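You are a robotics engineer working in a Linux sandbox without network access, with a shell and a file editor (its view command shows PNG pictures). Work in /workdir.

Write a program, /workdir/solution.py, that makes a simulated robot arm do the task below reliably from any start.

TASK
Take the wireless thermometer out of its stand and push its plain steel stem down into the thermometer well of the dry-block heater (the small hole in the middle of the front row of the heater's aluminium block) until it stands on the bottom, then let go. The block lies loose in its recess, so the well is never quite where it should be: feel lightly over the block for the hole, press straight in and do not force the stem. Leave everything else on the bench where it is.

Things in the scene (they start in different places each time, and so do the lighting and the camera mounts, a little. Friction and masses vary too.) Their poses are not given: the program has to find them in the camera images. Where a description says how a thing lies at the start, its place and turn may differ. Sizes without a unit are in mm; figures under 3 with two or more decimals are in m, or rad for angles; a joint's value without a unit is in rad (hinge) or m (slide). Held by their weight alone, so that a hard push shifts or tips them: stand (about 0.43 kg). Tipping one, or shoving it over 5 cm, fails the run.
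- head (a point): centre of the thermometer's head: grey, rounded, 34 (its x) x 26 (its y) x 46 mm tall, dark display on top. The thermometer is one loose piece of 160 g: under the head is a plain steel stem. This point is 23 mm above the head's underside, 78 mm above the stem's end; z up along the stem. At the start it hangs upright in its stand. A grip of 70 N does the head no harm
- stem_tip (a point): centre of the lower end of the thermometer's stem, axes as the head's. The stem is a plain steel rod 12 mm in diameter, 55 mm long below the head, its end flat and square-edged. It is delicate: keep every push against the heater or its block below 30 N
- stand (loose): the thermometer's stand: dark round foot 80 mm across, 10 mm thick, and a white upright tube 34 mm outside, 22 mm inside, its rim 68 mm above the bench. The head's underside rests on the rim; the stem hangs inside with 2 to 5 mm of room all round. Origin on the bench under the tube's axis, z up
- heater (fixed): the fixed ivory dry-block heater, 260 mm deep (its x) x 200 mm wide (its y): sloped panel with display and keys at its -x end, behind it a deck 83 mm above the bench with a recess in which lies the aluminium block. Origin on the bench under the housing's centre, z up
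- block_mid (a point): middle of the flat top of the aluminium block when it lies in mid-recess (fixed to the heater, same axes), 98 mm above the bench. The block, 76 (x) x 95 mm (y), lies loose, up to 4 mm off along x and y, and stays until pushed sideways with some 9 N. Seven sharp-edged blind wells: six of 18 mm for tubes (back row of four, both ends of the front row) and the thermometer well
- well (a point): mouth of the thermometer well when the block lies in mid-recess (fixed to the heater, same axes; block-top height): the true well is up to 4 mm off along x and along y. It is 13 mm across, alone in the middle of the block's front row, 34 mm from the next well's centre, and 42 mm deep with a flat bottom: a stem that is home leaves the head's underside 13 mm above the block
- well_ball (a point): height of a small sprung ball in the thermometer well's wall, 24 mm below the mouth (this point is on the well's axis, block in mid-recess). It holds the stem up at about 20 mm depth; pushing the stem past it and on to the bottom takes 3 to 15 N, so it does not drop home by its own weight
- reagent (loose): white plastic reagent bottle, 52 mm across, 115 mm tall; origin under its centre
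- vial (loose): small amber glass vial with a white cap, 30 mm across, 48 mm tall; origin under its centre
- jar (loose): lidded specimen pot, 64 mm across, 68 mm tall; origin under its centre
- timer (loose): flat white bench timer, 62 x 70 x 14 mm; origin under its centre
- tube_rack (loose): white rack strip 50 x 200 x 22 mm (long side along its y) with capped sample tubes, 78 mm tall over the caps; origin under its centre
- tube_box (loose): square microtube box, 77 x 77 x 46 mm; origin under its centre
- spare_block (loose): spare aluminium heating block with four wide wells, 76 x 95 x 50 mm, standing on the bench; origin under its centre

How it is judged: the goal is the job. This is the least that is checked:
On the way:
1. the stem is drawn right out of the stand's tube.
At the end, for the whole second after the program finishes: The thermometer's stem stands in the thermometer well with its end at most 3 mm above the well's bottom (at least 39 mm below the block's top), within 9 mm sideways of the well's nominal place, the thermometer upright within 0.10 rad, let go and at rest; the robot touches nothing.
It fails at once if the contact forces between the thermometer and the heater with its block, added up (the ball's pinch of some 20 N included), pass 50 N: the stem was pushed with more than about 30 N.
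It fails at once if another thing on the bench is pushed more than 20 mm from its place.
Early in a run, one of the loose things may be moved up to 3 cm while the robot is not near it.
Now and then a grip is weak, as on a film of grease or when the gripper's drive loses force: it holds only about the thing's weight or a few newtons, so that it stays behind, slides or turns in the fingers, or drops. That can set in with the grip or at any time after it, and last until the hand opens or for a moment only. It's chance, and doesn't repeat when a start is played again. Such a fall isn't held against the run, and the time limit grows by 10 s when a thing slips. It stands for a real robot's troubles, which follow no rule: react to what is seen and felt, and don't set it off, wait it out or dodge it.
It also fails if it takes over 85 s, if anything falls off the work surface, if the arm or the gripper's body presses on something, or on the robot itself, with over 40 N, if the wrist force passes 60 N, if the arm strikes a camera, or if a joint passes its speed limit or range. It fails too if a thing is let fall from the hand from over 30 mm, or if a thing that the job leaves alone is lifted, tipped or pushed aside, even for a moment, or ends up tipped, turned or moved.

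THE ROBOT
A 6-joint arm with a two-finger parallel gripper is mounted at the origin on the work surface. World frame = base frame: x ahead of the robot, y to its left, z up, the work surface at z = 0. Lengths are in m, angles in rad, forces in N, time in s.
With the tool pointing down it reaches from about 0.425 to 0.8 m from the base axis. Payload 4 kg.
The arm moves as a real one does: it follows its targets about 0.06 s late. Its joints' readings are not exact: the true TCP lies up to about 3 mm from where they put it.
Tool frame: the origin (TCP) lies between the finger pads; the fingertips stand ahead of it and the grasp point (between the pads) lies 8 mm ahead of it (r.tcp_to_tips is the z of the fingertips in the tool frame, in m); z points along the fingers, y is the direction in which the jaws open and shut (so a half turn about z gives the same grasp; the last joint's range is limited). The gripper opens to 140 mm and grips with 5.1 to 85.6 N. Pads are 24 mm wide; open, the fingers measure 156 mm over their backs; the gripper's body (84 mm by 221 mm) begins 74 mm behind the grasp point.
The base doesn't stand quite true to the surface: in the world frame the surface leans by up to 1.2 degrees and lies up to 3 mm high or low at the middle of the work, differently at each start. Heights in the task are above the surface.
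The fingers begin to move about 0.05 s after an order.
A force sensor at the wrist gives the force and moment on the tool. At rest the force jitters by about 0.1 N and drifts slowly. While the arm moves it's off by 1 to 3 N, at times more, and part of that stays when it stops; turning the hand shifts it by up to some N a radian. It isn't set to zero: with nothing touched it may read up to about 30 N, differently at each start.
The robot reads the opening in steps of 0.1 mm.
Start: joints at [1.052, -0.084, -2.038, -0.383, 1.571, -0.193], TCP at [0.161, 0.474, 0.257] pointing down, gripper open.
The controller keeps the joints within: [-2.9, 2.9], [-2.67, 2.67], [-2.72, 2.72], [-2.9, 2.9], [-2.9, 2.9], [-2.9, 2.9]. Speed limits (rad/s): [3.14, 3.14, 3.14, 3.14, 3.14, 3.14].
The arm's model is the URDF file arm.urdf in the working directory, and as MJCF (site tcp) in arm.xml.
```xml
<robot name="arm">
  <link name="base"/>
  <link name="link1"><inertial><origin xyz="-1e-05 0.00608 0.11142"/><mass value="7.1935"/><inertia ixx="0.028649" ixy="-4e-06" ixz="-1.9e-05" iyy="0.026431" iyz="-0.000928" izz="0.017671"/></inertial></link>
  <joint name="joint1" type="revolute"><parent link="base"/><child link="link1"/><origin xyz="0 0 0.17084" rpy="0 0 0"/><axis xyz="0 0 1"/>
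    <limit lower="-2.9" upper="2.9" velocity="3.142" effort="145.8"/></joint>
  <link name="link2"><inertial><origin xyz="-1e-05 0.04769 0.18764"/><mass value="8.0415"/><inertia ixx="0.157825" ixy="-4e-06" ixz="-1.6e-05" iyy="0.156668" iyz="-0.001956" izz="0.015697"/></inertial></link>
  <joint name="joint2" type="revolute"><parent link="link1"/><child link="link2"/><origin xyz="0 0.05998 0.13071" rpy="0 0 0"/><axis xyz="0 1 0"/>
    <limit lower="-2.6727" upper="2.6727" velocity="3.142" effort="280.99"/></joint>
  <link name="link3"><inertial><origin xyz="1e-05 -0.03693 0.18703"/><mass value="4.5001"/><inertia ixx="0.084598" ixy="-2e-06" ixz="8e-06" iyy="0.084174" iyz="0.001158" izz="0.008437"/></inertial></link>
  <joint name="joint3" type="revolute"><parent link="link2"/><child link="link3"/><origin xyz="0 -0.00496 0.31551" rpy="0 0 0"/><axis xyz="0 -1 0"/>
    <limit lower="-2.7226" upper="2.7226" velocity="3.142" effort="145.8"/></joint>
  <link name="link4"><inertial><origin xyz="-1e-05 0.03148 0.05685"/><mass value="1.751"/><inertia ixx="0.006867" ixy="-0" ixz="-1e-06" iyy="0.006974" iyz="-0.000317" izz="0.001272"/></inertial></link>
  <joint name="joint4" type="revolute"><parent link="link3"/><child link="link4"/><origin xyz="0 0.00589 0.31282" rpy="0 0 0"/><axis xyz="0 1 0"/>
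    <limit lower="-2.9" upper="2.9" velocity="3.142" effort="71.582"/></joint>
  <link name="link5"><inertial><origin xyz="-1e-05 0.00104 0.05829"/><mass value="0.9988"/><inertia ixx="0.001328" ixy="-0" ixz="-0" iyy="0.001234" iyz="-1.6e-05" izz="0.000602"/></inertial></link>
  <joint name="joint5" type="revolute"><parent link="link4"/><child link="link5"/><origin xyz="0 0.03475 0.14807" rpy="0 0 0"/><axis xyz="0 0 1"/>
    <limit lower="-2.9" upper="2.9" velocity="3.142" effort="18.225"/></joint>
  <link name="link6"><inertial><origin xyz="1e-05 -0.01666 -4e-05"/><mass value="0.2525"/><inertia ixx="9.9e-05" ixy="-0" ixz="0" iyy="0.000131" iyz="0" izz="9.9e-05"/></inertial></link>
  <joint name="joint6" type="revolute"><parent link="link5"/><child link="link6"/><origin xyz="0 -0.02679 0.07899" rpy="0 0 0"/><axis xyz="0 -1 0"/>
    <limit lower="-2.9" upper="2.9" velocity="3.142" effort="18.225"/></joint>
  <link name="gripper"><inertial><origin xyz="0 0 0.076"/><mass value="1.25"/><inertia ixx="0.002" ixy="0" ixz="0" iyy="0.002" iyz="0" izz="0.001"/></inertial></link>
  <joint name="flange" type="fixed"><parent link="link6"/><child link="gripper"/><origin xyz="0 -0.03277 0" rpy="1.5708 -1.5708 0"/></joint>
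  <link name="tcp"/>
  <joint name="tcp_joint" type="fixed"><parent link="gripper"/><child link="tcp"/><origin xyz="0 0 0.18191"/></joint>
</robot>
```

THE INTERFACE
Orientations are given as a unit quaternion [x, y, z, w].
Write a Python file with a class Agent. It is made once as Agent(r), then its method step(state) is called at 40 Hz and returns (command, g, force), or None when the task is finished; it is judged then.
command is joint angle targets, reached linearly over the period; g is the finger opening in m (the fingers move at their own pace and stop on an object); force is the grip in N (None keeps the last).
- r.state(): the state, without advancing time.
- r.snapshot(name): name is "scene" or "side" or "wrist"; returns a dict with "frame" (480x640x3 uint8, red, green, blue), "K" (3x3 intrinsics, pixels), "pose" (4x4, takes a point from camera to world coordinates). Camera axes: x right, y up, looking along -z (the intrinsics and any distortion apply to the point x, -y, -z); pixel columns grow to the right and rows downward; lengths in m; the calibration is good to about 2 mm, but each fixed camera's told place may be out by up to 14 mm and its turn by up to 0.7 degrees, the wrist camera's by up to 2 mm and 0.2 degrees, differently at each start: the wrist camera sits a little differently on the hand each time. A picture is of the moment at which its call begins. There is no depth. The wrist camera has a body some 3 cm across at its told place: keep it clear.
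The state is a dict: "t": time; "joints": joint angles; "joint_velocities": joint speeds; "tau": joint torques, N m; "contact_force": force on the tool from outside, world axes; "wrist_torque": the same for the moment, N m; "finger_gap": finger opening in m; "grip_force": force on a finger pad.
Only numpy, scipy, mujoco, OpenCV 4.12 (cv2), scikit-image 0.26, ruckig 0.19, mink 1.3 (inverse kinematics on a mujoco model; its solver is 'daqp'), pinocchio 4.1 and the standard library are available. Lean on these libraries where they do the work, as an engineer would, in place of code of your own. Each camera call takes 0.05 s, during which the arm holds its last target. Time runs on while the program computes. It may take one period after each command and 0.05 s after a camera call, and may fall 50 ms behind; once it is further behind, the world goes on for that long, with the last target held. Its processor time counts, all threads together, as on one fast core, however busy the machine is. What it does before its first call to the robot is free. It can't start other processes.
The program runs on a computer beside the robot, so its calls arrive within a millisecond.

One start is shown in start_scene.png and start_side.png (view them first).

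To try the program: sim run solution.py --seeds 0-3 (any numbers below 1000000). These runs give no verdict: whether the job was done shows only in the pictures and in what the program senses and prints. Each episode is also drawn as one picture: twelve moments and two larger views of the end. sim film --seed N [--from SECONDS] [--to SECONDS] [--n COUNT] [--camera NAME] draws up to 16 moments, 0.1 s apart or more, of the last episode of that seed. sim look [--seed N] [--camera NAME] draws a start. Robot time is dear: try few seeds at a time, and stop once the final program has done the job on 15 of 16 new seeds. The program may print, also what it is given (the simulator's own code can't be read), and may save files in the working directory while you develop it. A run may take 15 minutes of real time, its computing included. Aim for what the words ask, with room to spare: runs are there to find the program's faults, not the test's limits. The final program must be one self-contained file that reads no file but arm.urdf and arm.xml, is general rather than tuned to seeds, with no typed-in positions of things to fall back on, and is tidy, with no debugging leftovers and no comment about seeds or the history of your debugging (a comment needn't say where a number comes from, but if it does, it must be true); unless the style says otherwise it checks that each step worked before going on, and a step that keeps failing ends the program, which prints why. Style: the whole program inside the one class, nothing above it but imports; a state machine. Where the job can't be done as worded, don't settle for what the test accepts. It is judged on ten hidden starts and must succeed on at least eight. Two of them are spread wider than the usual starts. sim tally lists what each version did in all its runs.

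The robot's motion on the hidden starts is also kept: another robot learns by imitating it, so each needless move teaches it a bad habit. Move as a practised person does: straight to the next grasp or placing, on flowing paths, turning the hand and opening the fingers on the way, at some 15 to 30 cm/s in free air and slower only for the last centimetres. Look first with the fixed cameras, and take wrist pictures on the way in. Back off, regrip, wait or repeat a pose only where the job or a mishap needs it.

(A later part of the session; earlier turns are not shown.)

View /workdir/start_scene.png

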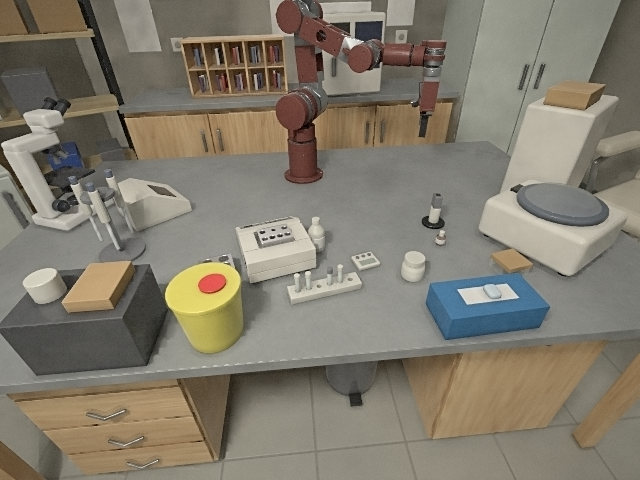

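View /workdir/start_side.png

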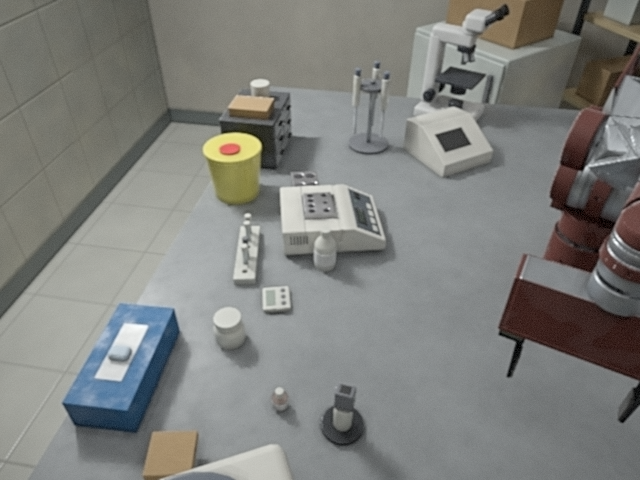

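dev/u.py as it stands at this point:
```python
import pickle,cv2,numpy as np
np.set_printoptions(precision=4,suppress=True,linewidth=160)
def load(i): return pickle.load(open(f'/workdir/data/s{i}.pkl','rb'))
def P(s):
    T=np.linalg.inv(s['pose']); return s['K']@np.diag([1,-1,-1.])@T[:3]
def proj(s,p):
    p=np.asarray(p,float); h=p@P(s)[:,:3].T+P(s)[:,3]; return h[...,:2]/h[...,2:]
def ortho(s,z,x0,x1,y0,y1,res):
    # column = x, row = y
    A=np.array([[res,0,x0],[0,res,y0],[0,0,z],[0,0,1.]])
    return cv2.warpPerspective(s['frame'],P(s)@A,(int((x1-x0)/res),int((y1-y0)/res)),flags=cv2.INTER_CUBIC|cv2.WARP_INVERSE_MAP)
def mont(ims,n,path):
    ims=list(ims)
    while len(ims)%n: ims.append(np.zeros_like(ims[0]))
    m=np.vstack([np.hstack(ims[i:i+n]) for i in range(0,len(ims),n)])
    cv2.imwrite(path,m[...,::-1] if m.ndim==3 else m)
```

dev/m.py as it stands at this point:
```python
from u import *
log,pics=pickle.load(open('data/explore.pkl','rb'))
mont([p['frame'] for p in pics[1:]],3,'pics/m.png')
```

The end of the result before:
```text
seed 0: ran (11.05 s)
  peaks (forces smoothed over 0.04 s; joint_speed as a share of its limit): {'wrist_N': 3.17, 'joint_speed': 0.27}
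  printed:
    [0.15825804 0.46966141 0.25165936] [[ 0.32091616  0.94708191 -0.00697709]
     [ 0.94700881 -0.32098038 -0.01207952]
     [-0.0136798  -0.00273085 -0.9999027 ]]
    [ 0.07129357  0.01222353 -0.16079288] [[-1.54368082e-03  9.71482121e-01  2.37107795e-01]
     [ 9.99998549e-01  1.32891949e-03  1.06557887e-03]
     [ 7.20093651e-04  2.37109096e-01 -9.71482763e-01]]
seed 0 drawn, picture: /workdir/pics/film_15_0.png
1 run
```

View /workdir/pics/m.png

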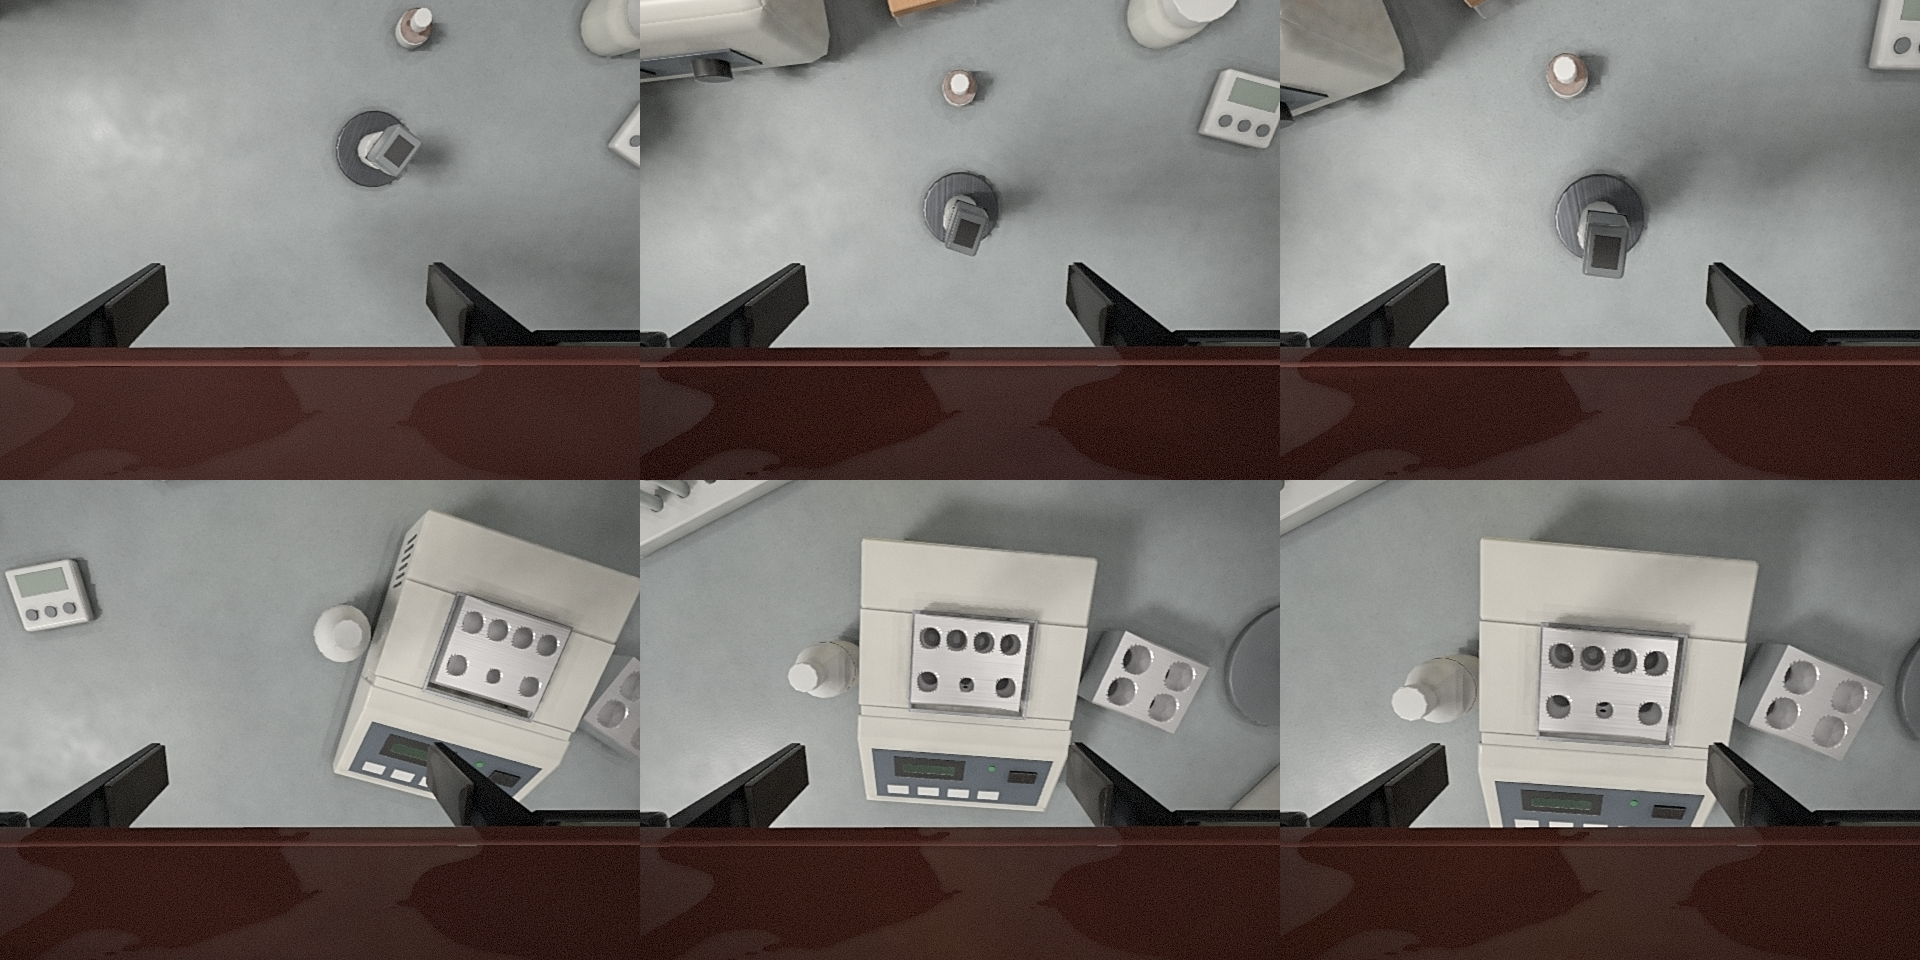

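```bash
cd /workdir; cat > dev/m.py <<'E'
from u import *
log,pics=pickle.load(open('data/e1.pkl','rb'))
for x in pics:
    p,R=x['tcp']; print(R.T@(x['pose'][:3,3]-p), (R.T@x['pose'][:3,:3])[:,2])
ims=[ortho(p,0.114,0.39,0.51,0.33,0.45,0.0002) for p in pics[1:4]]
ims+=[ortho(p,0.098,0.54,0.66,-0.325,-0.205,0.0002) for p in pics[4:7]]
mont([i[:599,:599] for i in ims],3,'pics/m.png')
F=np.array([l['contact_force'] for l in log]);M=np.array([l['wrist_torque'] for l in log])
for i in range(0,len(log),10): print(round(log[i]['t'],2),F[i]-F[0],M[i]-M[0],(log[i]['tcp']-log[i]['cmd'])*1e3)
E
python dev/m.py
```

View /workdir/pics/m.png

```text
[ 0.0713  0.0122 -0.1608] [ 0.2371  0.0011 -0.9715]
[ 0.0713  0.0122 -0.1608] [ 0.2371  0.0011 -0.9715]
[ 0.0713  0.0122 -0.1608] [ 0.2371  0.0011 -0.9715]
[ 0.0713  0.0122 -0.1608] [ 0.2371  0.0011 -0.9715]
[ 0.0713  0.0122 -0.1608] [ 0.2371  0.001  -0.9715]
[ 0.0713  0.0122 -0.1608] [ 0.2371  0.0011 -0.9715]
[ 0.0713  0.0122 -0.1608] [ 0.2371  0.0011 -0.9715]
0.0 [0. 0. 0.] [0. 0. 0.] [-0.0186  0.0061  0.001 ]
0.3 [-1.7806  0.8864  1.4464] [0.06   0.1266 0.0254] [-11.7392   1.9068  -1.3311]
0.55 [-0.8943  0.7254 -1.3375] [-0.0119  0.0902  0.0018] [-23.943    6.4807   0.089 ]
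0.8 [ 0.0442  0.0509 -0.6524] [-0.1109  0.0213  0.017 ] [-22.2203   5.675   -0.2492]
1.05 [ 1.5203 -0.6281 -0.1904] [-0.1741 -0.0166  0.0278] [-7.8753  0.5047 -1.7746]
1.3 [-0.0165 -0.1949  0.1933] [-0.1146  0.1248  0.0433] [-0.3275 -0.3177 -0.5706]
1.6 [ 0.2395  0.1786 -0.3719] [-0.1451  0.1175  0.0208] [-1.1521  0.114  -0.042 ]
1.85 [ 0.2434 -0.0395 -0.3072] [-0.1294  0.163   0.0496] [-6.9065  0.6356  2.0209]
2.1 [ 0.0996 -0.2389  0.4401] [-0.1485  0.1551  0.0564] [-9.431  -0.0096  1.8807]
2.35 [ 1.0331 -0.386  -0.515 ] [-0.1664  0.1484  0.0604] [-6.2773 -0.4793  0.3411]
2.6 [ 0.8594 -0.4674 -0.1924] [-0.1715  0.1502  0.0846] [-0.809  -0.2397 -0.3381]
2.85 [ 0.4262 -0.6473 -0.3314] [-0.181   0.1995  0.0791] [-0.0317 -0.0353 -0.2379]
3.15 [ 0.7586 -0.5357 -0.0953] [-0.19    0.1888  0.0857] [0.5059 0.4032 3.2656]
3.4 [ 0.1201 -0.632   0.5019] [-0.1789  0.22    0.0878] [0.1229 0.1668 6.2551]
3.65 [ 0.1864 -0.3225 -0.4935] [-0.1594  0.2185  0.1028] [-0.1687 -0.0411  5.9507]
3.9 [ 0.7803 -0.7969 -0.9571] [-0.1725  0.2292  0.1008] [-0.2541 -0.1093  2.3619]
4.15 [ 0.4375 -0.1578 -0.1416] [-0.1622  0.2514  0.1072] [0.0411 0.0847 0.0663]
4.45 [ 0.7517 -0.2349 -0.2829] [-0.1724  0.2336  0.1247] [ 0.1327  0.1351 -0.6257]
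4.7 [ 0.3334 -1.1351 -0.8592] [-0.1799  0.2246  0.0985] [ -1.4829  -0.922  -17.8569]
4.95 [ 1.0348 -0.3249  1.2988] [-0.2005  0.2622  0.1184] [ 0.4909  0.4244 -6.051 ]
5.2 [ 0.233  -0.6917 -0.969 ] [-0.1619  0.2615  0.114 ] [-0.5824  0.5866 -0.2852]
5.45 [0.1868 0.4013 0.1029] [-0.0918  0.2683  0.1155] [-2.4408  8.5645 -1.311 ]
5.7 [0.4663 0.2052 0.4798] [-0.0994  0.2465  0.1166] [-4.2139 19.0144 -0.0316]
5.95 [1.8986 0.1279 0.7723] [-0.115   0.2616  0.1161] [-5.9844 27.4544  0.5453]
6.2 [ 0.333  -0.4494  0.5276] [-0.1657  0.2709  0.1318] [-6.6956 30.5941  1.0887]
6.45 [ 0.6011 -0.3009 -0.3902] [-0.2038  0.2785  0.1295] [-6.5494 27.3064  1.2196]
6.7 [ 2.3606 -1.5236  0.8029] [-0.2483  0.2798  0.1413] [-4.6456 18.4896  1.362 ]
6.95 [ 0.4541 -1.5973  0.5151] [-0.2543  0.2864  0.1315] [-2.5364  7.5943  0.9085]
7.2 [ 0.7827 -0.7579 -0.1237] [-0.2051  0.2933  0.147 ] [-0.4467  0.8716  0.108 ]
7.45 [ 0.8893 -0.8136 -0.0975] [-0.1798  0.292   0.1507] [-0.0644  0.3249  0.1173]
7.75 [0.199  0.8402 0.03  ] [-0.0573  0.3053  0.1551] [-0.3981  8.3358  0.091 ]
8.0 [-0.1569 -0.2867  0.0163] [-0.1189  0.3098  0.1612] [-1.2346 18.6307 -0.0025]
8.25 [ 1.0256 -2.2356  0.0431] [-0.2394  0.3409  0.1783] [-1.4516 12.3674 -0.6815]
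8.5 [ 1.0131 -1.5003 -0.0925] [-0.235   0.3274  0.1753] [-0.6041 -0.3899 -0.8277]
8.75 [ 0.7379 -0.7456 -0.2881] [-0.1471  0.3479  0.1743] [ 0.0103  0.1504 -0.4926]
9.05 [ 0.1246 -1.329   1.7538] [-0.1552  0.3772  0.195 ] [-0.4534  0.4743 10.9552]
9.3 [ 0.7617 -1.1924 -0.9371] [-0.186   0.3153  0.1731] [-1.9741  1.057   5.4977]
9.55 [ 0.6702 -0.905   0.134 ] [-0.1714  0.3554  0.1834] [-0.1302  0.0836 -0.6775]
```

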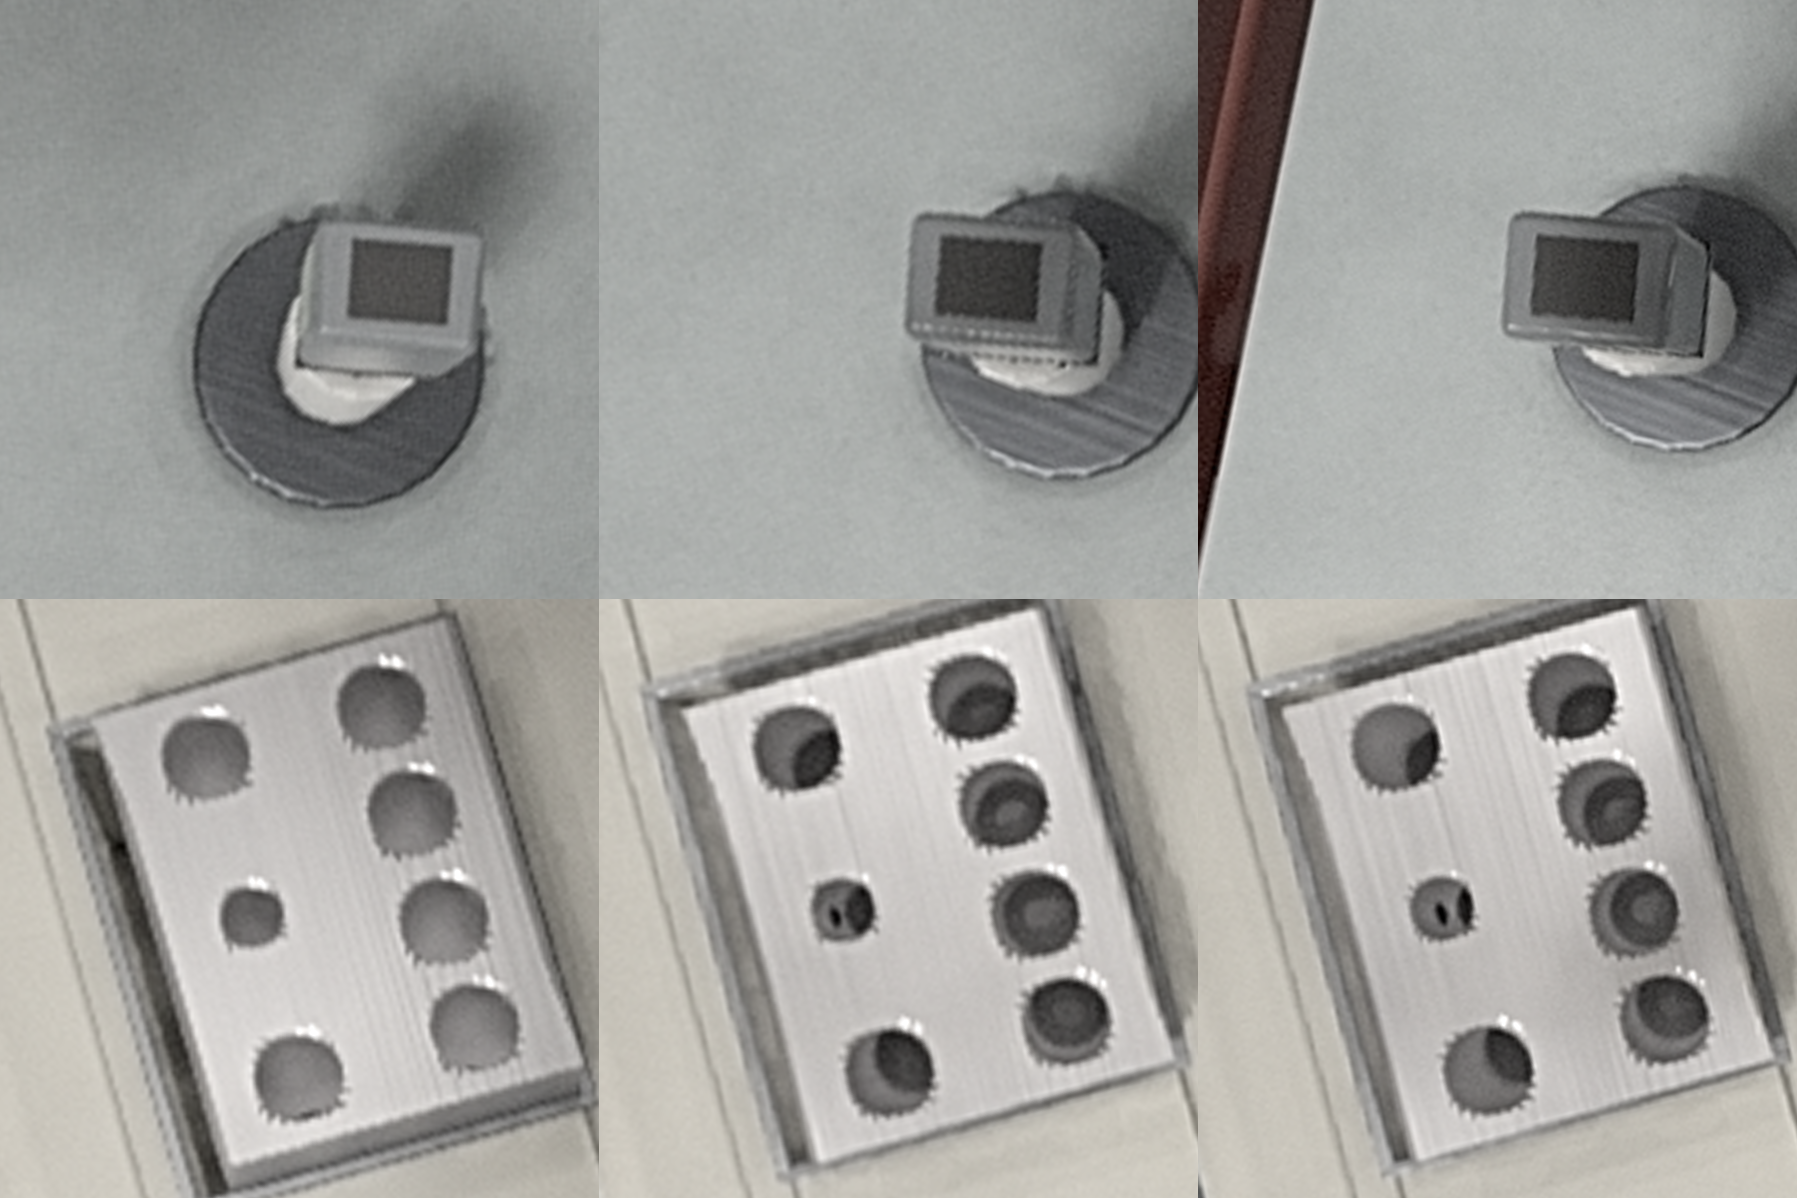

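```bash
cd /workdir; cat dev/base.py - > dev/e2.py <<'E'
class Agent(Base):
    def run(s):
        s.g=0.07
        h=np.array([0.4678,0.3856,0.119-0.023+0.008]); R=s.down(0.06)
        yield from s.go(h+[0,0,.07],R,1.6); yield from s.wait(.2); s.snap()
        yield from s.go(h,R,.8); yield from s.wait(.3); s.snap()
        s.tag='close'; s.g=0.0; s.f=60; yield from s.wait(1.2); s.snap()
        s.tag='lift';yield from s.go(h+[0,0,.13],R,1.0); yield from s.wait(.3); s.snap()
        R=s.down(-0.28); w=np.array([0.589,-0.263,0.098+0.086]); s.tag='carry'
        yield from s.go(w+[-.02,0,.05],R,2.6); yield from s.wait(.2); s.snap()
        yield from s.go(w+[0.002,0.0,.012],R,.7); yield from s.wait(.4); s.snap()
        s.tag='touch'; F=[]
        for i in range(8): F.append(s.st['contact_force']); yield
        F0=np.mean(F,0)
        while (s.st['contact_force']-F0)[2]<4 and s.p[2]>w[2]-.02:
            s.p=s.p-[0,0,.0001]; yield
        yield from s.wait(.5); s.snap()
        s.tag='slide'
        for i in range(160):
            f=(s.st['contact_force']-F0)
            s.p=s.p+[-.00003,0,np.clip((f[2]-3)*1e-5,-1e-4,1e-4)]; yield
        s.snap()
E
sim run dev/e2.py --seeds 0; cp data/explore.pkl data/e2.pkl; cat > dev/m.py <<'E'
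from u import *
log,pics=pickle.load(open('data/e2.pkl','rb'))
mont([cv2.resize(p['frame'][130:370,180:420],None,fx=2,fy=2,interpolation=cv2.INTER_CUBIC) for p in pics],4,'pics/m.png')
tag=None
for i,l in enumerate(log):
    if l['tag']!=tag: tag=l['tag']; F0=l['contact_force']; M0=l['wrist_torque'];p0=l['tcp']; print(tag,p0)
    if tag=='close' and i%2==0 or tag in('touch','slide') and i%4==0 or tag=='lift' and i%5==0: print(round(l['t'],2),l['contact_force']-F0,l['wrist_torque']-M0,(l['cmd']-p0)*1e3,(l['tcp']-p0)*1e3,round(l['finger_gap'],4),round(l['grip_force'],1))
E
python dev/m.py
```

View /workdir/pics/m.png

```text
seed 0: ran (19.6 s)
  peaks (forces smoothed over 0.04 s; joint_speed as a share of its limit): {'wrist_N': 6.44, 'joint_speed': 0.29}
seed 0 drawn, picture: /workdir/pics/film_16_0.png
1 run
 [0.1583 0.4697 0.2517]
close [0.468  0.3858 0.1043]
2.95 [0. 0. 0.] [0. 0. 0.] [-0.1782 -0.2108 -0.2544] [0. 0. 0.] 0.0699 0.0
3.05 [ 0.1879 -0.0779  0.0662] [-0.0029 -0.0166 -0.0198] [-0.1782 -0.2108 -0.2544] [0.0384 0.0003 0.0422] 0.0699 0.0
3.1 [0.2812 0.2439 0.098 ] [-0.0035 -0.0294 -0.0288] [-0.1782 -0.2108 -0.2544] [0.0369 0.0266 0.0455] 0.0652 0.0
3.15 [ 0.2603 -0.0827 -0.4507] [ 0.0095 -0.0127 -0.0162] [-0.1782 -0.2108 -0.2544] [ 0.0003 -0.0127 -0.0154] 0.0563 0.0
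3.2 [ 0.0453 -0.1851  0.0321] [-0.0094 -0.0187 -0.0198] [-0.1782 -0.2108 -0.2544] [ 0.0005 -0.0004  0.0049] 0.0458 0.0
3.25 [ 0.2617 -0.1294  0.1788] [ 0.0092 -0.0348 -0.0111] [-0.1782 -0.2108 -0.2544] [0.014  0.0071 0.0344] 0.0349 0.0
3.3 [0.1084 0.2663 0.0572] [ 0.0971  0.0027 -0.0042] [-0.1782 -0.2108 -0.2544] [-0.035   0.0949  0.0372] 0.0258 59.9
3.35 [-0.036  -0.1566  0.8921] [0.0016 0.0192 0.0024] [-0.1782 -0.2108 -0.2544] [-0.0222  0.0242  0.0174] 0.0258 59.9
3.4 [-0.0435  0.0336  0.5861] [ 0.0534  0.0197 -0.0091] [-0.1782 -0.2108 -0.2544] [-0.0154  0.0113  0.0215] 0.0258 59.9
3.45 [0.2958 0.0955 0.217 ] [ 0.038  -0.0896 -0.0335] [-0.1782 -0.2108 -0.2544] [-0.0352  0.0273  0.0224] 0.0258 59.9
3.5 [0.1573 0.3296 0.5037] [ 0.0676 -0.0152  0.0028] [-0.1782 -0.2108 -0.2544] [-0.0313  0.028   0.019 ] 0.0258 59.9
3.55 [0.4315 0.1102 0.4325] [ 0.0786 -0.0914 -0.0028] [-0.1782 -0.2108 -0.2544] [-0.0349  0.0326  0.0178] 0.0258 59.9
3.6 [0.0774 0.3471 0.3593] [ 0.1018 -0.0672  0.0057] [-0.1782 -0.2108 -0.2544] [-0.0269  0.0203  0.0218] 0.0258 59.9
3.65 [0.3078 0.4095 0.5028] [ 0.0965 -0.1001 -0.0225] [-0.1782 -0.2108 -0.2544] [-0.0261  0.0265  0.0261] 0.0258 59.9
3.7 [0.352  0.4234 0.5079] [ 0.1142 -0.1322  0.0071] [-0.1782 -0.2108 -0.2544] [-0.0419  0.0097  0.029 ] 0.0258 59.9
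3.75 [0.4713 0.4064 0.4021] [ 0.1157 -0.1127 -0.0118] [-0.1782 -0.2108 -0.2544] [-0.0407  0.0207  0.0279] 0.0258 59.9
3.8 [0.4946 0.397  0.6131] [ 0.1215 -0.1274 -0.0198] [-0.1782 -0.2108 -0.2544] [-0.0478  0.0057  0.0198] 0.0258 59.9
3.85 [0.3181 0.3891 0.6904] [ 0.1248 -0.1066 -0.0099] [-0.1782 -0.2108 -0.2544] [-0.0637 -0.0117  0.0277] 0.0258 59.9
3.9 [0.4664 0.0843 0.5735] [ 0.1256 -0.135  -0.0205] [-0.1782 -0.2108 -0.2544] [-0.0815 -0.0183  0.029 ] 0.0258 59.9
3.95 [0.5412 0.4537 0.6752] [ 0.1214 -0.1351 -0.0108] [-0.1782 -0.2108 -0.2544] [-0.1132 -0.0306  0.0115] 0.0258 59.9
4.0 [0.2403 0.5221 0.6725] [ 0.1234 -0.1352 -0.0221] [-0.1782 -0.2108 -0.2544] [-0.0891 -0.0354  0.0242] 0.0258 59.9
4.05 [0.5022 0.3356 0.6386] [ 0.1202 -0.1524 -0.0243] [-0.1782 -0.2108 -0.2544] [-0.1164 -0.0517 -0.009 ] 0.0258 59.9
4.1 [0.4341 0.314  0.8406] [ 0.1346 -0.1544 -0.0162] [-0.1782 -0.2108 -0.2544] [-0.1147 -0.0453  0.0158] 0.0258 59.9
4.15 [0.2455 0.6626 1.0024] [ 0.1163 -0.1488 -0.0289] [-0.1782 -0.2108 -0.2544] [-0.1059 -0.0397  0.0305] 0.0258 59.9
lift [0.4679 0.3858 0.1043]
4.28 [ 0.1226 -0.0851  0.0741] [-0.0035  0.0096 -0.0208] [-0.0606 -0.1742 -0.1233] [-0.0104 -0.0105  0.0018] 0.0258 59.9
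4.4 [-0.4404 -0.0591 -1.929 ] [-0.0603  0.0558 -0.0074] [-0.0606 -0.1742  4.9924] [-0.6862 -0.5154  0.0471] 0.0258 59.9
4.53 [-0.789   0.1967 -4.8547] [-0.0877  0.1839 -0.0167] [-0.0606 -0.1742 20.9265] [-2.8351 -1.6734  6.1879] 0.0258 59.9
4.65 [ 0.1841 -0.547  -3.514 ] [-0.1331  0.1082  0.0019] [-0.0606 -0.1742 46.7172] [-1.7061 -1.1132 28.3037] 0.0258 59.9
4.78 [-1.1452 -1.415  -2.5198] [-0.1258  0.1306 -0.0191] [-0.0606 -0.1742 76.8326] [-1.4864 -0.9264 57.5339] 0.0258 59.9
4.9 [-0.0799 -1.0236 -1.4977] [-0.1082  0.1556 -0.0204] [ -0.0606  -0.1742 104.0268] [-0.8758 -0.4889 88.98  ] 0.0258 59.9
5.03 [-0.243  -0.6078 -1.4501] [-0.1152  0.1483 -0.0064] [ -0.0606  -0.1742 122.1965] [ -0.4391  -0.2218 114.2778] 0.0258 59.9
5.15 [-1.5109 -0.9134 -1.6636] [-0.1417  0.1671 -0.0025] [ -0.0606  -0.1742 129.2375] [ -0.2527  -0.1596 128.1829] 0.0258 59.9
5.28 [-0.4455 -0.7209 -2.2385] [-0.0964  0.1255 -0.0146] [ -0.0606  -0.1742 129.7261] [ -0.5871  -0.3804 129.9121] 0.0258 59.9
5.4 [-0.6    -0.1954 -2.4274] [-0.1237  0.1357 -0.0092] [ -0.0606  -0.1742 129.7261] [ -0.7402  -0.4593 129.2602] 0.0258 59.9
5.53 [-0.5497 -0.7035 -2.5849] [-0.1224  0.1426 -0.034 ] [ -0.0606  -0.1742 129.7261] [ -0.7241  -0.4591 128.9432] 0.0258 59.9
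carry [0.4672 0.3854 0.2333]
touch [ 0.5913 -0.263   0.1963]
9.55 [0. 0. 0.] [0. 0. 0.] [-0.3081  0.0447 -0.3033] [0. 0. 0.] 0.0258 59.9
9.7 [-0.0818 -0.1838  0.1034] [ 0.0114 -0.0133  0.0137] [-0.3081  0.0447 -0.3033] [ 0.0169 -0.0227  0.0632] 0.0258 59.9
9.8 [-0.0293 -0.0187 -0.1077] [-0.0083 -0.0114 -0.0064] [-0.3081  0.0447 -0.4033] [ 0.0195 -0.0268  0.075 ] 0.0258 59.9
9.9 [-0.1925  0.0089  0.0526] [-0.0036 -0.0095 -0.0036] [-0.3081  0.0447 -0.8033] [-0.1038  0.0418 -0.0754] 0.0258 59.9
10.0 [-0.0162 -0.3105 -0.0599] [-0.0074 -0.0028 -0.0001] [-0.3081  0.0447 -1.2033] [-0.3144  0.1832 -0.5038] 0.0258 59.9
10.1 [ 0.0155 -0.244   0.49  ] [-0.0106 -0.0094  0.0022] [-0.3081  0.0447 -1.6033] [-0.0954  0.0644 -0.3764] 0.0258 59.9
10.2 [-0.0976 -0.1419  0.0118] [-0.0008 -0.002   0.0141] [-0.3081  0.0447 -2.0033] [-0.1782  0.0645 -1.0861] 0.0258 59.9
10.3 [ 0.1218 -0.3479  0.1873] [0.001  0.0049 0.0004] [-0.3081  0.0447 -2.4033] [-0.286   0.1663 -1.9144] 0.0258 59.9
10.4 [-0.0573 -0.0583  0.1283] [-0.004  -0.014  -0.0159] [-0.3081  0.0447 -2.8033] [-0.2696  0.1277 -2.3978] 0.0258 59.9
10.5 [0.1585 0.0538 0.2898] [-0.0057 -0.0209 -0.01  ] [-0.3081  0.0447 -3.2033] [-0.2486  0.1382 -2.8223] 0.0258 59.9
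10.6 [ 0.3476 -0.0223  0.387 ] [-0.007  -0.0001  0.0056] [-0.3081  0.0447 -3.6033] [-0.262   0.1353 -3.2939] 0.0258 59.9
10.7 [ 0.3673 -0.0454  0.2217] [-0.006  -0.0154  0.0035] [-0.3081  0.0447 -4.0033] [-0.2639  0.1446 -3.7158] 0.0258 59.9
10.8 [-0.067  -0.1383  0.0846] [-0.0004 -0.0121 -0.0087] [-0.3081  0.0447 -4.4033] [-0.2613  0.1371 -4.1143] 0.0258 59.9
10.9 [0.1846 0.0697 0.3463] [ 0.0174 -0.0264 -0.0118] [-0.3081  0.0447 -4.8033] [-0.2533  0.1496 -4.5071] 0.0258 59.9
11.0 [ 0.292   0.0666 -0.1661] [-0.0045 -0.0244  0.0074] [-0.3081  0.0447 -5.2033] [-0.2572  0.1311 -4.9089] 0.0258 59.9
11.1 [ 0.0262 -0.336   0.0264] [ 0.0148 -0.0026 -0.0014] [-0.3081  0.0447 -5.6033] [-0.269   0.1277 -5.3178] 0.0258 59.9
11.2 [-0.035   0.0386 -0.0761] [-0.0096 -0.0099  0.0128] [-0.3081  0.0447 -6.0033] [-0.2565  0.143  -5.7106] 0.0258 59.9
11.3 [-0.1776 -0.1803  0.0631] [-0.0068 -0.0068  0.015 ] [-0.3081  0.0447 -6.4033] [-0.2688  0.1437 -6.1346] 0.0258 59.9
11.4 [-0.2227 -0.1795  0.1624] [-0.0107 -0.0107 -0.003 ] [-0.3081  0.0447 -6.8033] [-0.2565  0.142  -6.5108] 0.0258 59.9
11.5 [-0.197   0.0341 -0.3873] [-0.0002 -0.0096 -0.0013] [-0.3081  0.0447 -7.2033] [-0.2848  0.0805 -6.9224] 0.0258 59.9
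11.6 [-0.19   -0.0036 -0.0141] [ 0.0015 -0.0236  0.0105] [-0.3081  0.0447 -7.6033] [-0.2995  0.0429 -7.3182] 0.0258 59.9
11.7 [-0.094  -0.1163 -0.1384] [-0.0138 -0.001   0.0229] [-0.3081  0.0447 -8.0033] [-0.303   0.0527 -7.7233] 0.0258 59.9
11.8 [0.2584 0.0562 0.1527] [-0.0063 -0.0359 -0.0076] [-0.3081  0.0447 -8.4033] [-0.3156  0.0557 -8.1361] 0.0258 59.9
11.9 [ 0.3346 -0.1106 -0.1358] [ 0.0008 -0.0252 -0.007 ] [-0.3081  0.0447 -8.8033] [-0.3018  0.0434 -8.5117] 0.0258 59.9
12.0 [ 0.2373 -0.0691 -0.0398] [-0.0046 -0.001   0.0192] [-0.3081  0.0447 -9.2033] [-0.3026  0.0535 -8.9233] 0.0258 59.9
12.1 [ 0.0909 -0.1836 -0.235 ] [ 0.0013 -0.0206 -0.0128] [-0.3081  0.0447 -9.6033] [-0.3026  0.0523 -9.3294] 0.0258 59.9
12.2 [ 0.3    -0.0661  0.1153] [-0.031  -0.0185  0.0066] [ -0.3081   0.0447 -10.0033] [-0.2932  0.0656 -9.7177] 0.0258 59.9
12.3 [-0.0975  0.1959 -0.1733] [ 0.0025 -0.0171 -0.0043] [ -0.3081   0.0447 -10.4033] [ -0.2959   0.0446 -10.1088] 0.0258 59.9
12.4 [-0.2122  0.1774  0.1262] [ 0.0054 -0.0147  0.0055] [ -0.3081   0.0447 -10.8033] [ -0.306    0.0596 -10.5316] 0.0258 59.9
12.5 [0.2474 0.1308 0.2075] [ 0.0195 -0.0329  0.019 ] [ -0.3081   0.0447 -11.2033] [ -0.3129   0.057  -10.9395] 0.0258 59.9
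12.6 [0.4683 0.1349 0.1947] [ 0.0121 -0.0097 -0.0043] [ -0.3081   0.0447 -11.6033] [ -0.3095   0.0362 -11.3289] 0.0258 59.9
12.7 [ 0.2416  0.0636 -0.001 ] [-0.0052 -0.0224  0.0126] [ -0.3081   0.0447 -12.0033] [ -0.3074   0.0301 -11.7183] 0.0258 59.9
12.8 [0.1708 0.3199 0.1746] [-0.0076 -0.021   0.0078] [ -0.3081   0.0447 -12.4033] [ -0.3061   0.0307 -12.1211] 0.0258 59.9
12.9 [0.219  0.2331 0.194 ] [-0.0083 -0.0105  0.0127] [ -0.3081   0.0447 -12.8033] [ -0.2998   0.0422 -12.5132] 0.0258 59.9
13.0 [ 0.2946 -0.1451  0.0647] [ 0.012  -0.008  -0.0164] [ -0.3081   0.0447 -13.2033] [ -0.3041   0.0279 -12.8993] 0.0258 59.9
13.1 [ 0.2952  0.112  -0.1126] [-0.0067 -0.0365 -0.015 ] [ -0.3081   0.0447 -13.6033] [ -0.3088   0.0186 -13.3219] 0.0258 59.9
13.2 [0.2087 0.0718 0.3501] [ 0.0076 -0.0307 -0.0073] [ -0.3081   0.0447 -14.0033] [ -0.3207   0.0214 -13.7325] 0.0258 59.9
13.3 [ 0.1255 -0.3248 -0.2953] [-0.0076 -0.0119 -0.0033] [ -0.3081   0.0447 -14.4033] [ -0.2982   0.0354 -14.0991] 0.0258 59.9
13.4 [-0.1247 -0.0856  0.1364] [0.0022 0.0005 0.0006] [ -0.3081   0.0447 -14.8033] [ -0.3121   0.0305 -14.5196] 0.0258 59.9
13.5 [-0.435   0.1985  1.4936] [0.0584 0.061  0.0048] [ -0.3081   0.0447 -15.2033] [ -0.1584  -0.0519 -14.6336] 0.0258 59.9
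13.6 [-0.517   0.0715  2.2599] [ 0.0595  0.1008 -0.017 ] [ -0.3081   0.0447 -15.6033] [  0.0343  -0.1792 -14.6272] 0.0258 59.9
13.7 [-0.5945  0.2979  4.115 ] [0.1189 0.182  0.0118] [ -0.3081   0.0447 -15.9033] [  0.218   -0.2647 -14.696 ] 0.0258 59.9
13.8 [-0.9784  0.3387  5.2397] [0.1289 0.2022 0.0202] [ -0.3081   0.0447 -15.9033] [  0.3095  -0.3325 -14.7053] 0.0258 59.9
13.9 [-0.9566  0.4013  6.143 ] [0.1696 0.2315 0.0007] [ -0.3081   0.0447 -15.9033] [  0.2954  -0.3366 -14.7421] 0.0258 59.9
14.0 [-0.9144  0.6178  6.9497] [0.1683 0.2651 0.016 ] [ -0.3081   0.0447 -15.9033] [  0.2995  -0.3411 -14.7534] 0.0258 59.9
14.1 [-1.2222  0.6553  7.4855] [ 0.1971  0.2977 -0.0007] [ -0.3081   0.0447 -15.9033] [  0.2991  -0.3433 -14.7689] 0.0258 59.9
slide [ 0.5916 -0.2634  0.1816]
14.2 [0. 0. 0.] [0. 0. 0.] [-0.6497  0.3917 -1.1157] [0. 0. 0.] 0.0258 59.9
14.35 [-0.1117 -0.2071  0.3348] [-0.0078 -0.0264  0.0051] [-0.7697  0.3917 -0.9449] [-0.0143  0.003  -0.0178] 0.0258 59.9
14.45 [-0.1849 -0.2438  0.5636] [-0.0144 -0.0662  0.0065] [-0.8897  0.3917 -0.7641] [-0.022   0.0218 -0.0221] 0.0258 59.9
14.55 [-0.0168 -0.1028  0.8624] [ 0.014  -0.0889 -0.002 ] [-1.0097  0.3917 -0.5675] [-0.0487 -0.0069 -0.0124] 0.0258 59.9
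14.65 [ 0.7737 -0.5456 -0.4145] [-0.1183 -0.3044  0.0013] [-1.1297  0.3917 -0.3981] [-0.145   0.0456 -0.0226] 0.0258 59.9
14.75 [ 1.786  -1.0823 -1.4044] [-0.2327 -0.6213  0.0155] [-1.2497  0.3917 -0.2754] [-0.2873  0.0722 -0.01  ] 0.0258 59.9
14.85 [ 2.0155 -1.2643 -1.4196] [-0.2926 -0.6838  0.001 ] [-1.3697  0.3917 -0.1676] [-0.6419  0.1713  0.006 ] 0.0258 59.9
14.95 [ 1.9716 -1.1669 -1.7378] [-0.3082 -0.6524  0.0114] [-1.4897  0.3917 -0.0671] [-1.0422  0.2653 -0.0346] 0.0258 59.9
15.05 [ 2.0243 -1.2433 -1.4843] [-0.2864 -0.6613  0.0002] [-1.6097  0.3917  0.0324] [-1.3345  0.3434 -0.0343] 0.0258 59.9
15.15 [ 1.5399 -1.0179 -1.9651] [-0.2733 -0.6424 -0.0146] [-1.7297  0.3917  0.1279] [-1.5852  0.403  -0.0264] 0.0258 59.9
15.25 [ 1.9283 -0.9602 -1.9116] [-0.2645 -0.6392  0.0085] [-1.8497  0.3917  0.2196] [-1.7919  0.4448 -0.0118] 0.0258 59.9
15.35 [ 1.8508 -1.2637 -2.2767] [-0.2548 -0.612  -0.0018] [-1.9697  0.3917  0.2929] [-1.974   0.5069 -0.0145] 0.0258 59.9
15.45 [ 1.9585 -0.8671 -2.687 ] [-0.2551 -0.6047  0.0123] [-2.0897  0.3917  0.355 ] [-2.1459  0.5273 -0.0218] 0.0258 59.9
15.55 [ 1.6642 -1.2841 -3.2934] [-0.2256 -0.5932 -0.0031] [-2.2097  0.3917  0.3957] [-2.3112  0.5334  0.0012] 0.0258 59.9
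15.65 [ 1.9545 -1.2318 -3.4624] [-0.2193 -0.5791  0.0057] [-2.3297  0.3917  0.4329] [-2.4776  0.554  -0.0243] 0.0258 59.9
15.75 [ 1.958  -1.0613 -3.8654] [-0.2169 -0.5536  0.009 ] [-2.4497  0.3917  0.4558] [-2.6205  0.5747 -0.0184] 0.0258 59.9
15.85 [ 1.6456 -0.7295 -3.8117] [-0.209  -0.5303  0.0064] [-2.5697  0.3917  0.462 ] [-2.7709  0.5842 -0.021 ] 0.0258 59.9
15.95 [ 1.7108 -0.6167 -4.1292] [-0.1994 -0.542  -0.0021] [-2.6897  0.3917  0.4631] [-2.9231  0.5852 -0.0213] 0.0258 59.9
16.05 [ 1.4548 -0.8254 -4.4034] [-0.2097 -0.5306  0.0008] [-2.8097  0.3917  0.4588] [-3.0746  0.5937 -0.0387] 0.0258 59.9
16.15 [ 1.571  -0.7891 -4.7496] [-0.2019 -0.5174 -0.0006] [-2.9297  0.3917  0.444 ] [-3.1754  0.5906 -0.0545] 0.0258 59.9
16.25 [ 1.5213 -0.7088 -5.0131] [-0.1726 -0.4667 -0.0009] [-3.0497  0.3917  0.4137] [-3.2614  0.5697 -0.0191] 0.0258 59.9
16.35 [ 1.4273 -0.591  -5.0906] [-0.1529 -0.4782  0.0004] [-3.1697  0.3917  0.3782] [-3.3353  0.5612 -0.0235] 0.0258 59.9
16.45 [ 1.2944 -0.6304 -5.518 ] [-0.1566 -0.4497  0.0001] [-3.2897  0.3917  0.3288] [-3.439   0.5521 -0.0314] 0.0258 59.9
16.55 [ 1.2414 -0.3886 -5.5791] [-0.1607 -0.4238 -0.009 ] [-3.4097  0.3917  0.2726] [-3.5592  0.4931 -0.0633] 0.0258 59.9
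16.65 [ 1.0838 -0.8836 -6.8001] [-0.2458 -0.3357 -0.0017] [-3.5297  0.3917  0.1957] [-3.7986  0.4196 -0.2013] 0.0258 59.9
16.75 [ 0.9493 -0.9006 -7.4797] [-0.3043 -0.4079 -0.0026] [-3.6497  0.3917  0.0663] [-4.218   0.3641 -0.7255] 0.0258 59.9
16.85 [ 1.0187 -0.6657 -7.1827] [-0.2446 -0.328   0.0001] [-3.7697  0.3917 -0.0552] [-4.0717  0.372  -0.501 ] 0.0258 59.9
16.95 [ 1.1317 -0.927  -7.2179] [-0.2096 -0.3385  0.0013] [-3.8897  0.3917 -0.1799] [-4.0838  0.3533 -0.4317] 0.0258 59.9
17.05 [ 1.1468 -1.0349 -7.2441] [-0.2403 -0.3431  0.0059] [-4.0097  0.3917 -0.3039] [-4.0745  0.3945 -0.3766] 0.0258 59.9
17.15 [ 0.8538 -1.0797 -7.2484] [-0.2277 -0.3404 -0.0053] [-4.1297  0.3917 -0.4265] [-4.1209  0.3853 -0.4298] 0.0258 59.9
17.25 [ 0.7134 -0.747  -7.1876] [-0.2318 -0.3478  0.0028] [-4.2497  0.3917 -0.548 ] [-4.2028  0.3799 -0.4887] 0.0258 59.9
17.35 [ 1.2211 -0.9953 -7.3876] [-0.2445 -0.3553  0.0108] [-4.3697  0.3917 -0.6769] [-4.3192  0.3551 -0.6075] 0.0258 59.9
17.45 [ 1.102  -1.0446 -7.1082] [-0.2659 -0.3638  0.0016] [-4.4897  0.3917 -0.7994] [-4.4049  0.3513 -0.6845] 0.0258 59.9
17.55 [ 1.4012 -1.1291 -7.425 ] [-0.282  -0.4027  0.0134] [-4.6097  0.3917 -0.9256] [-4.5001  0.3336 -0.7716] 0.0258 59.9
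17.65 [ 1.3153 -1.3916 -7.5494] [-0.3047 -0.4344 -0.002 ] [-4.7297  0.3917 -1.0583] [-4.5881  0.3179 -0.8493] 0.0258 59.9
17.75 [ 1.4327 -1.2899 -7.3621] [-0.3058 -0.4594  0.0072] [-4.8497  0.3917 -1.1885] [-4.6846  0.3053 -0.9531] 0.0258 59.9
17.85 [ 1.6005 -1.1904 -7.5405] [-0.35   -0.546  -0.0018] [-4.9697  0.3917 -1.3146] [-4.7591  0.2976 -1.0187] 0.0258 59.9
17.95 [ 1.8692 -1.2661 -7.1166] [-0.378  -0.6243 -0.0067] [-5.0897  0.3917 -1.4362] [-4.8272  0.3244 -1.1007] 0.0258 59.9
18.05 [ 2.3209 -1.5547 -6.9183] [-0.415  -0.7239 -0.004 ] [-5.2097  0.3917 -1.5461] [-4.9179  0.3145 -1.188 ] 0.0258 59.9
18.15 [ 2.7417 -1.6766 -6.8462] [-0.4471 -0.8085 -0.0132] [-5.3297  0.3917 -1.6568] [-4.9917  0.3023 -1.2327] 0.0258 59.9
```

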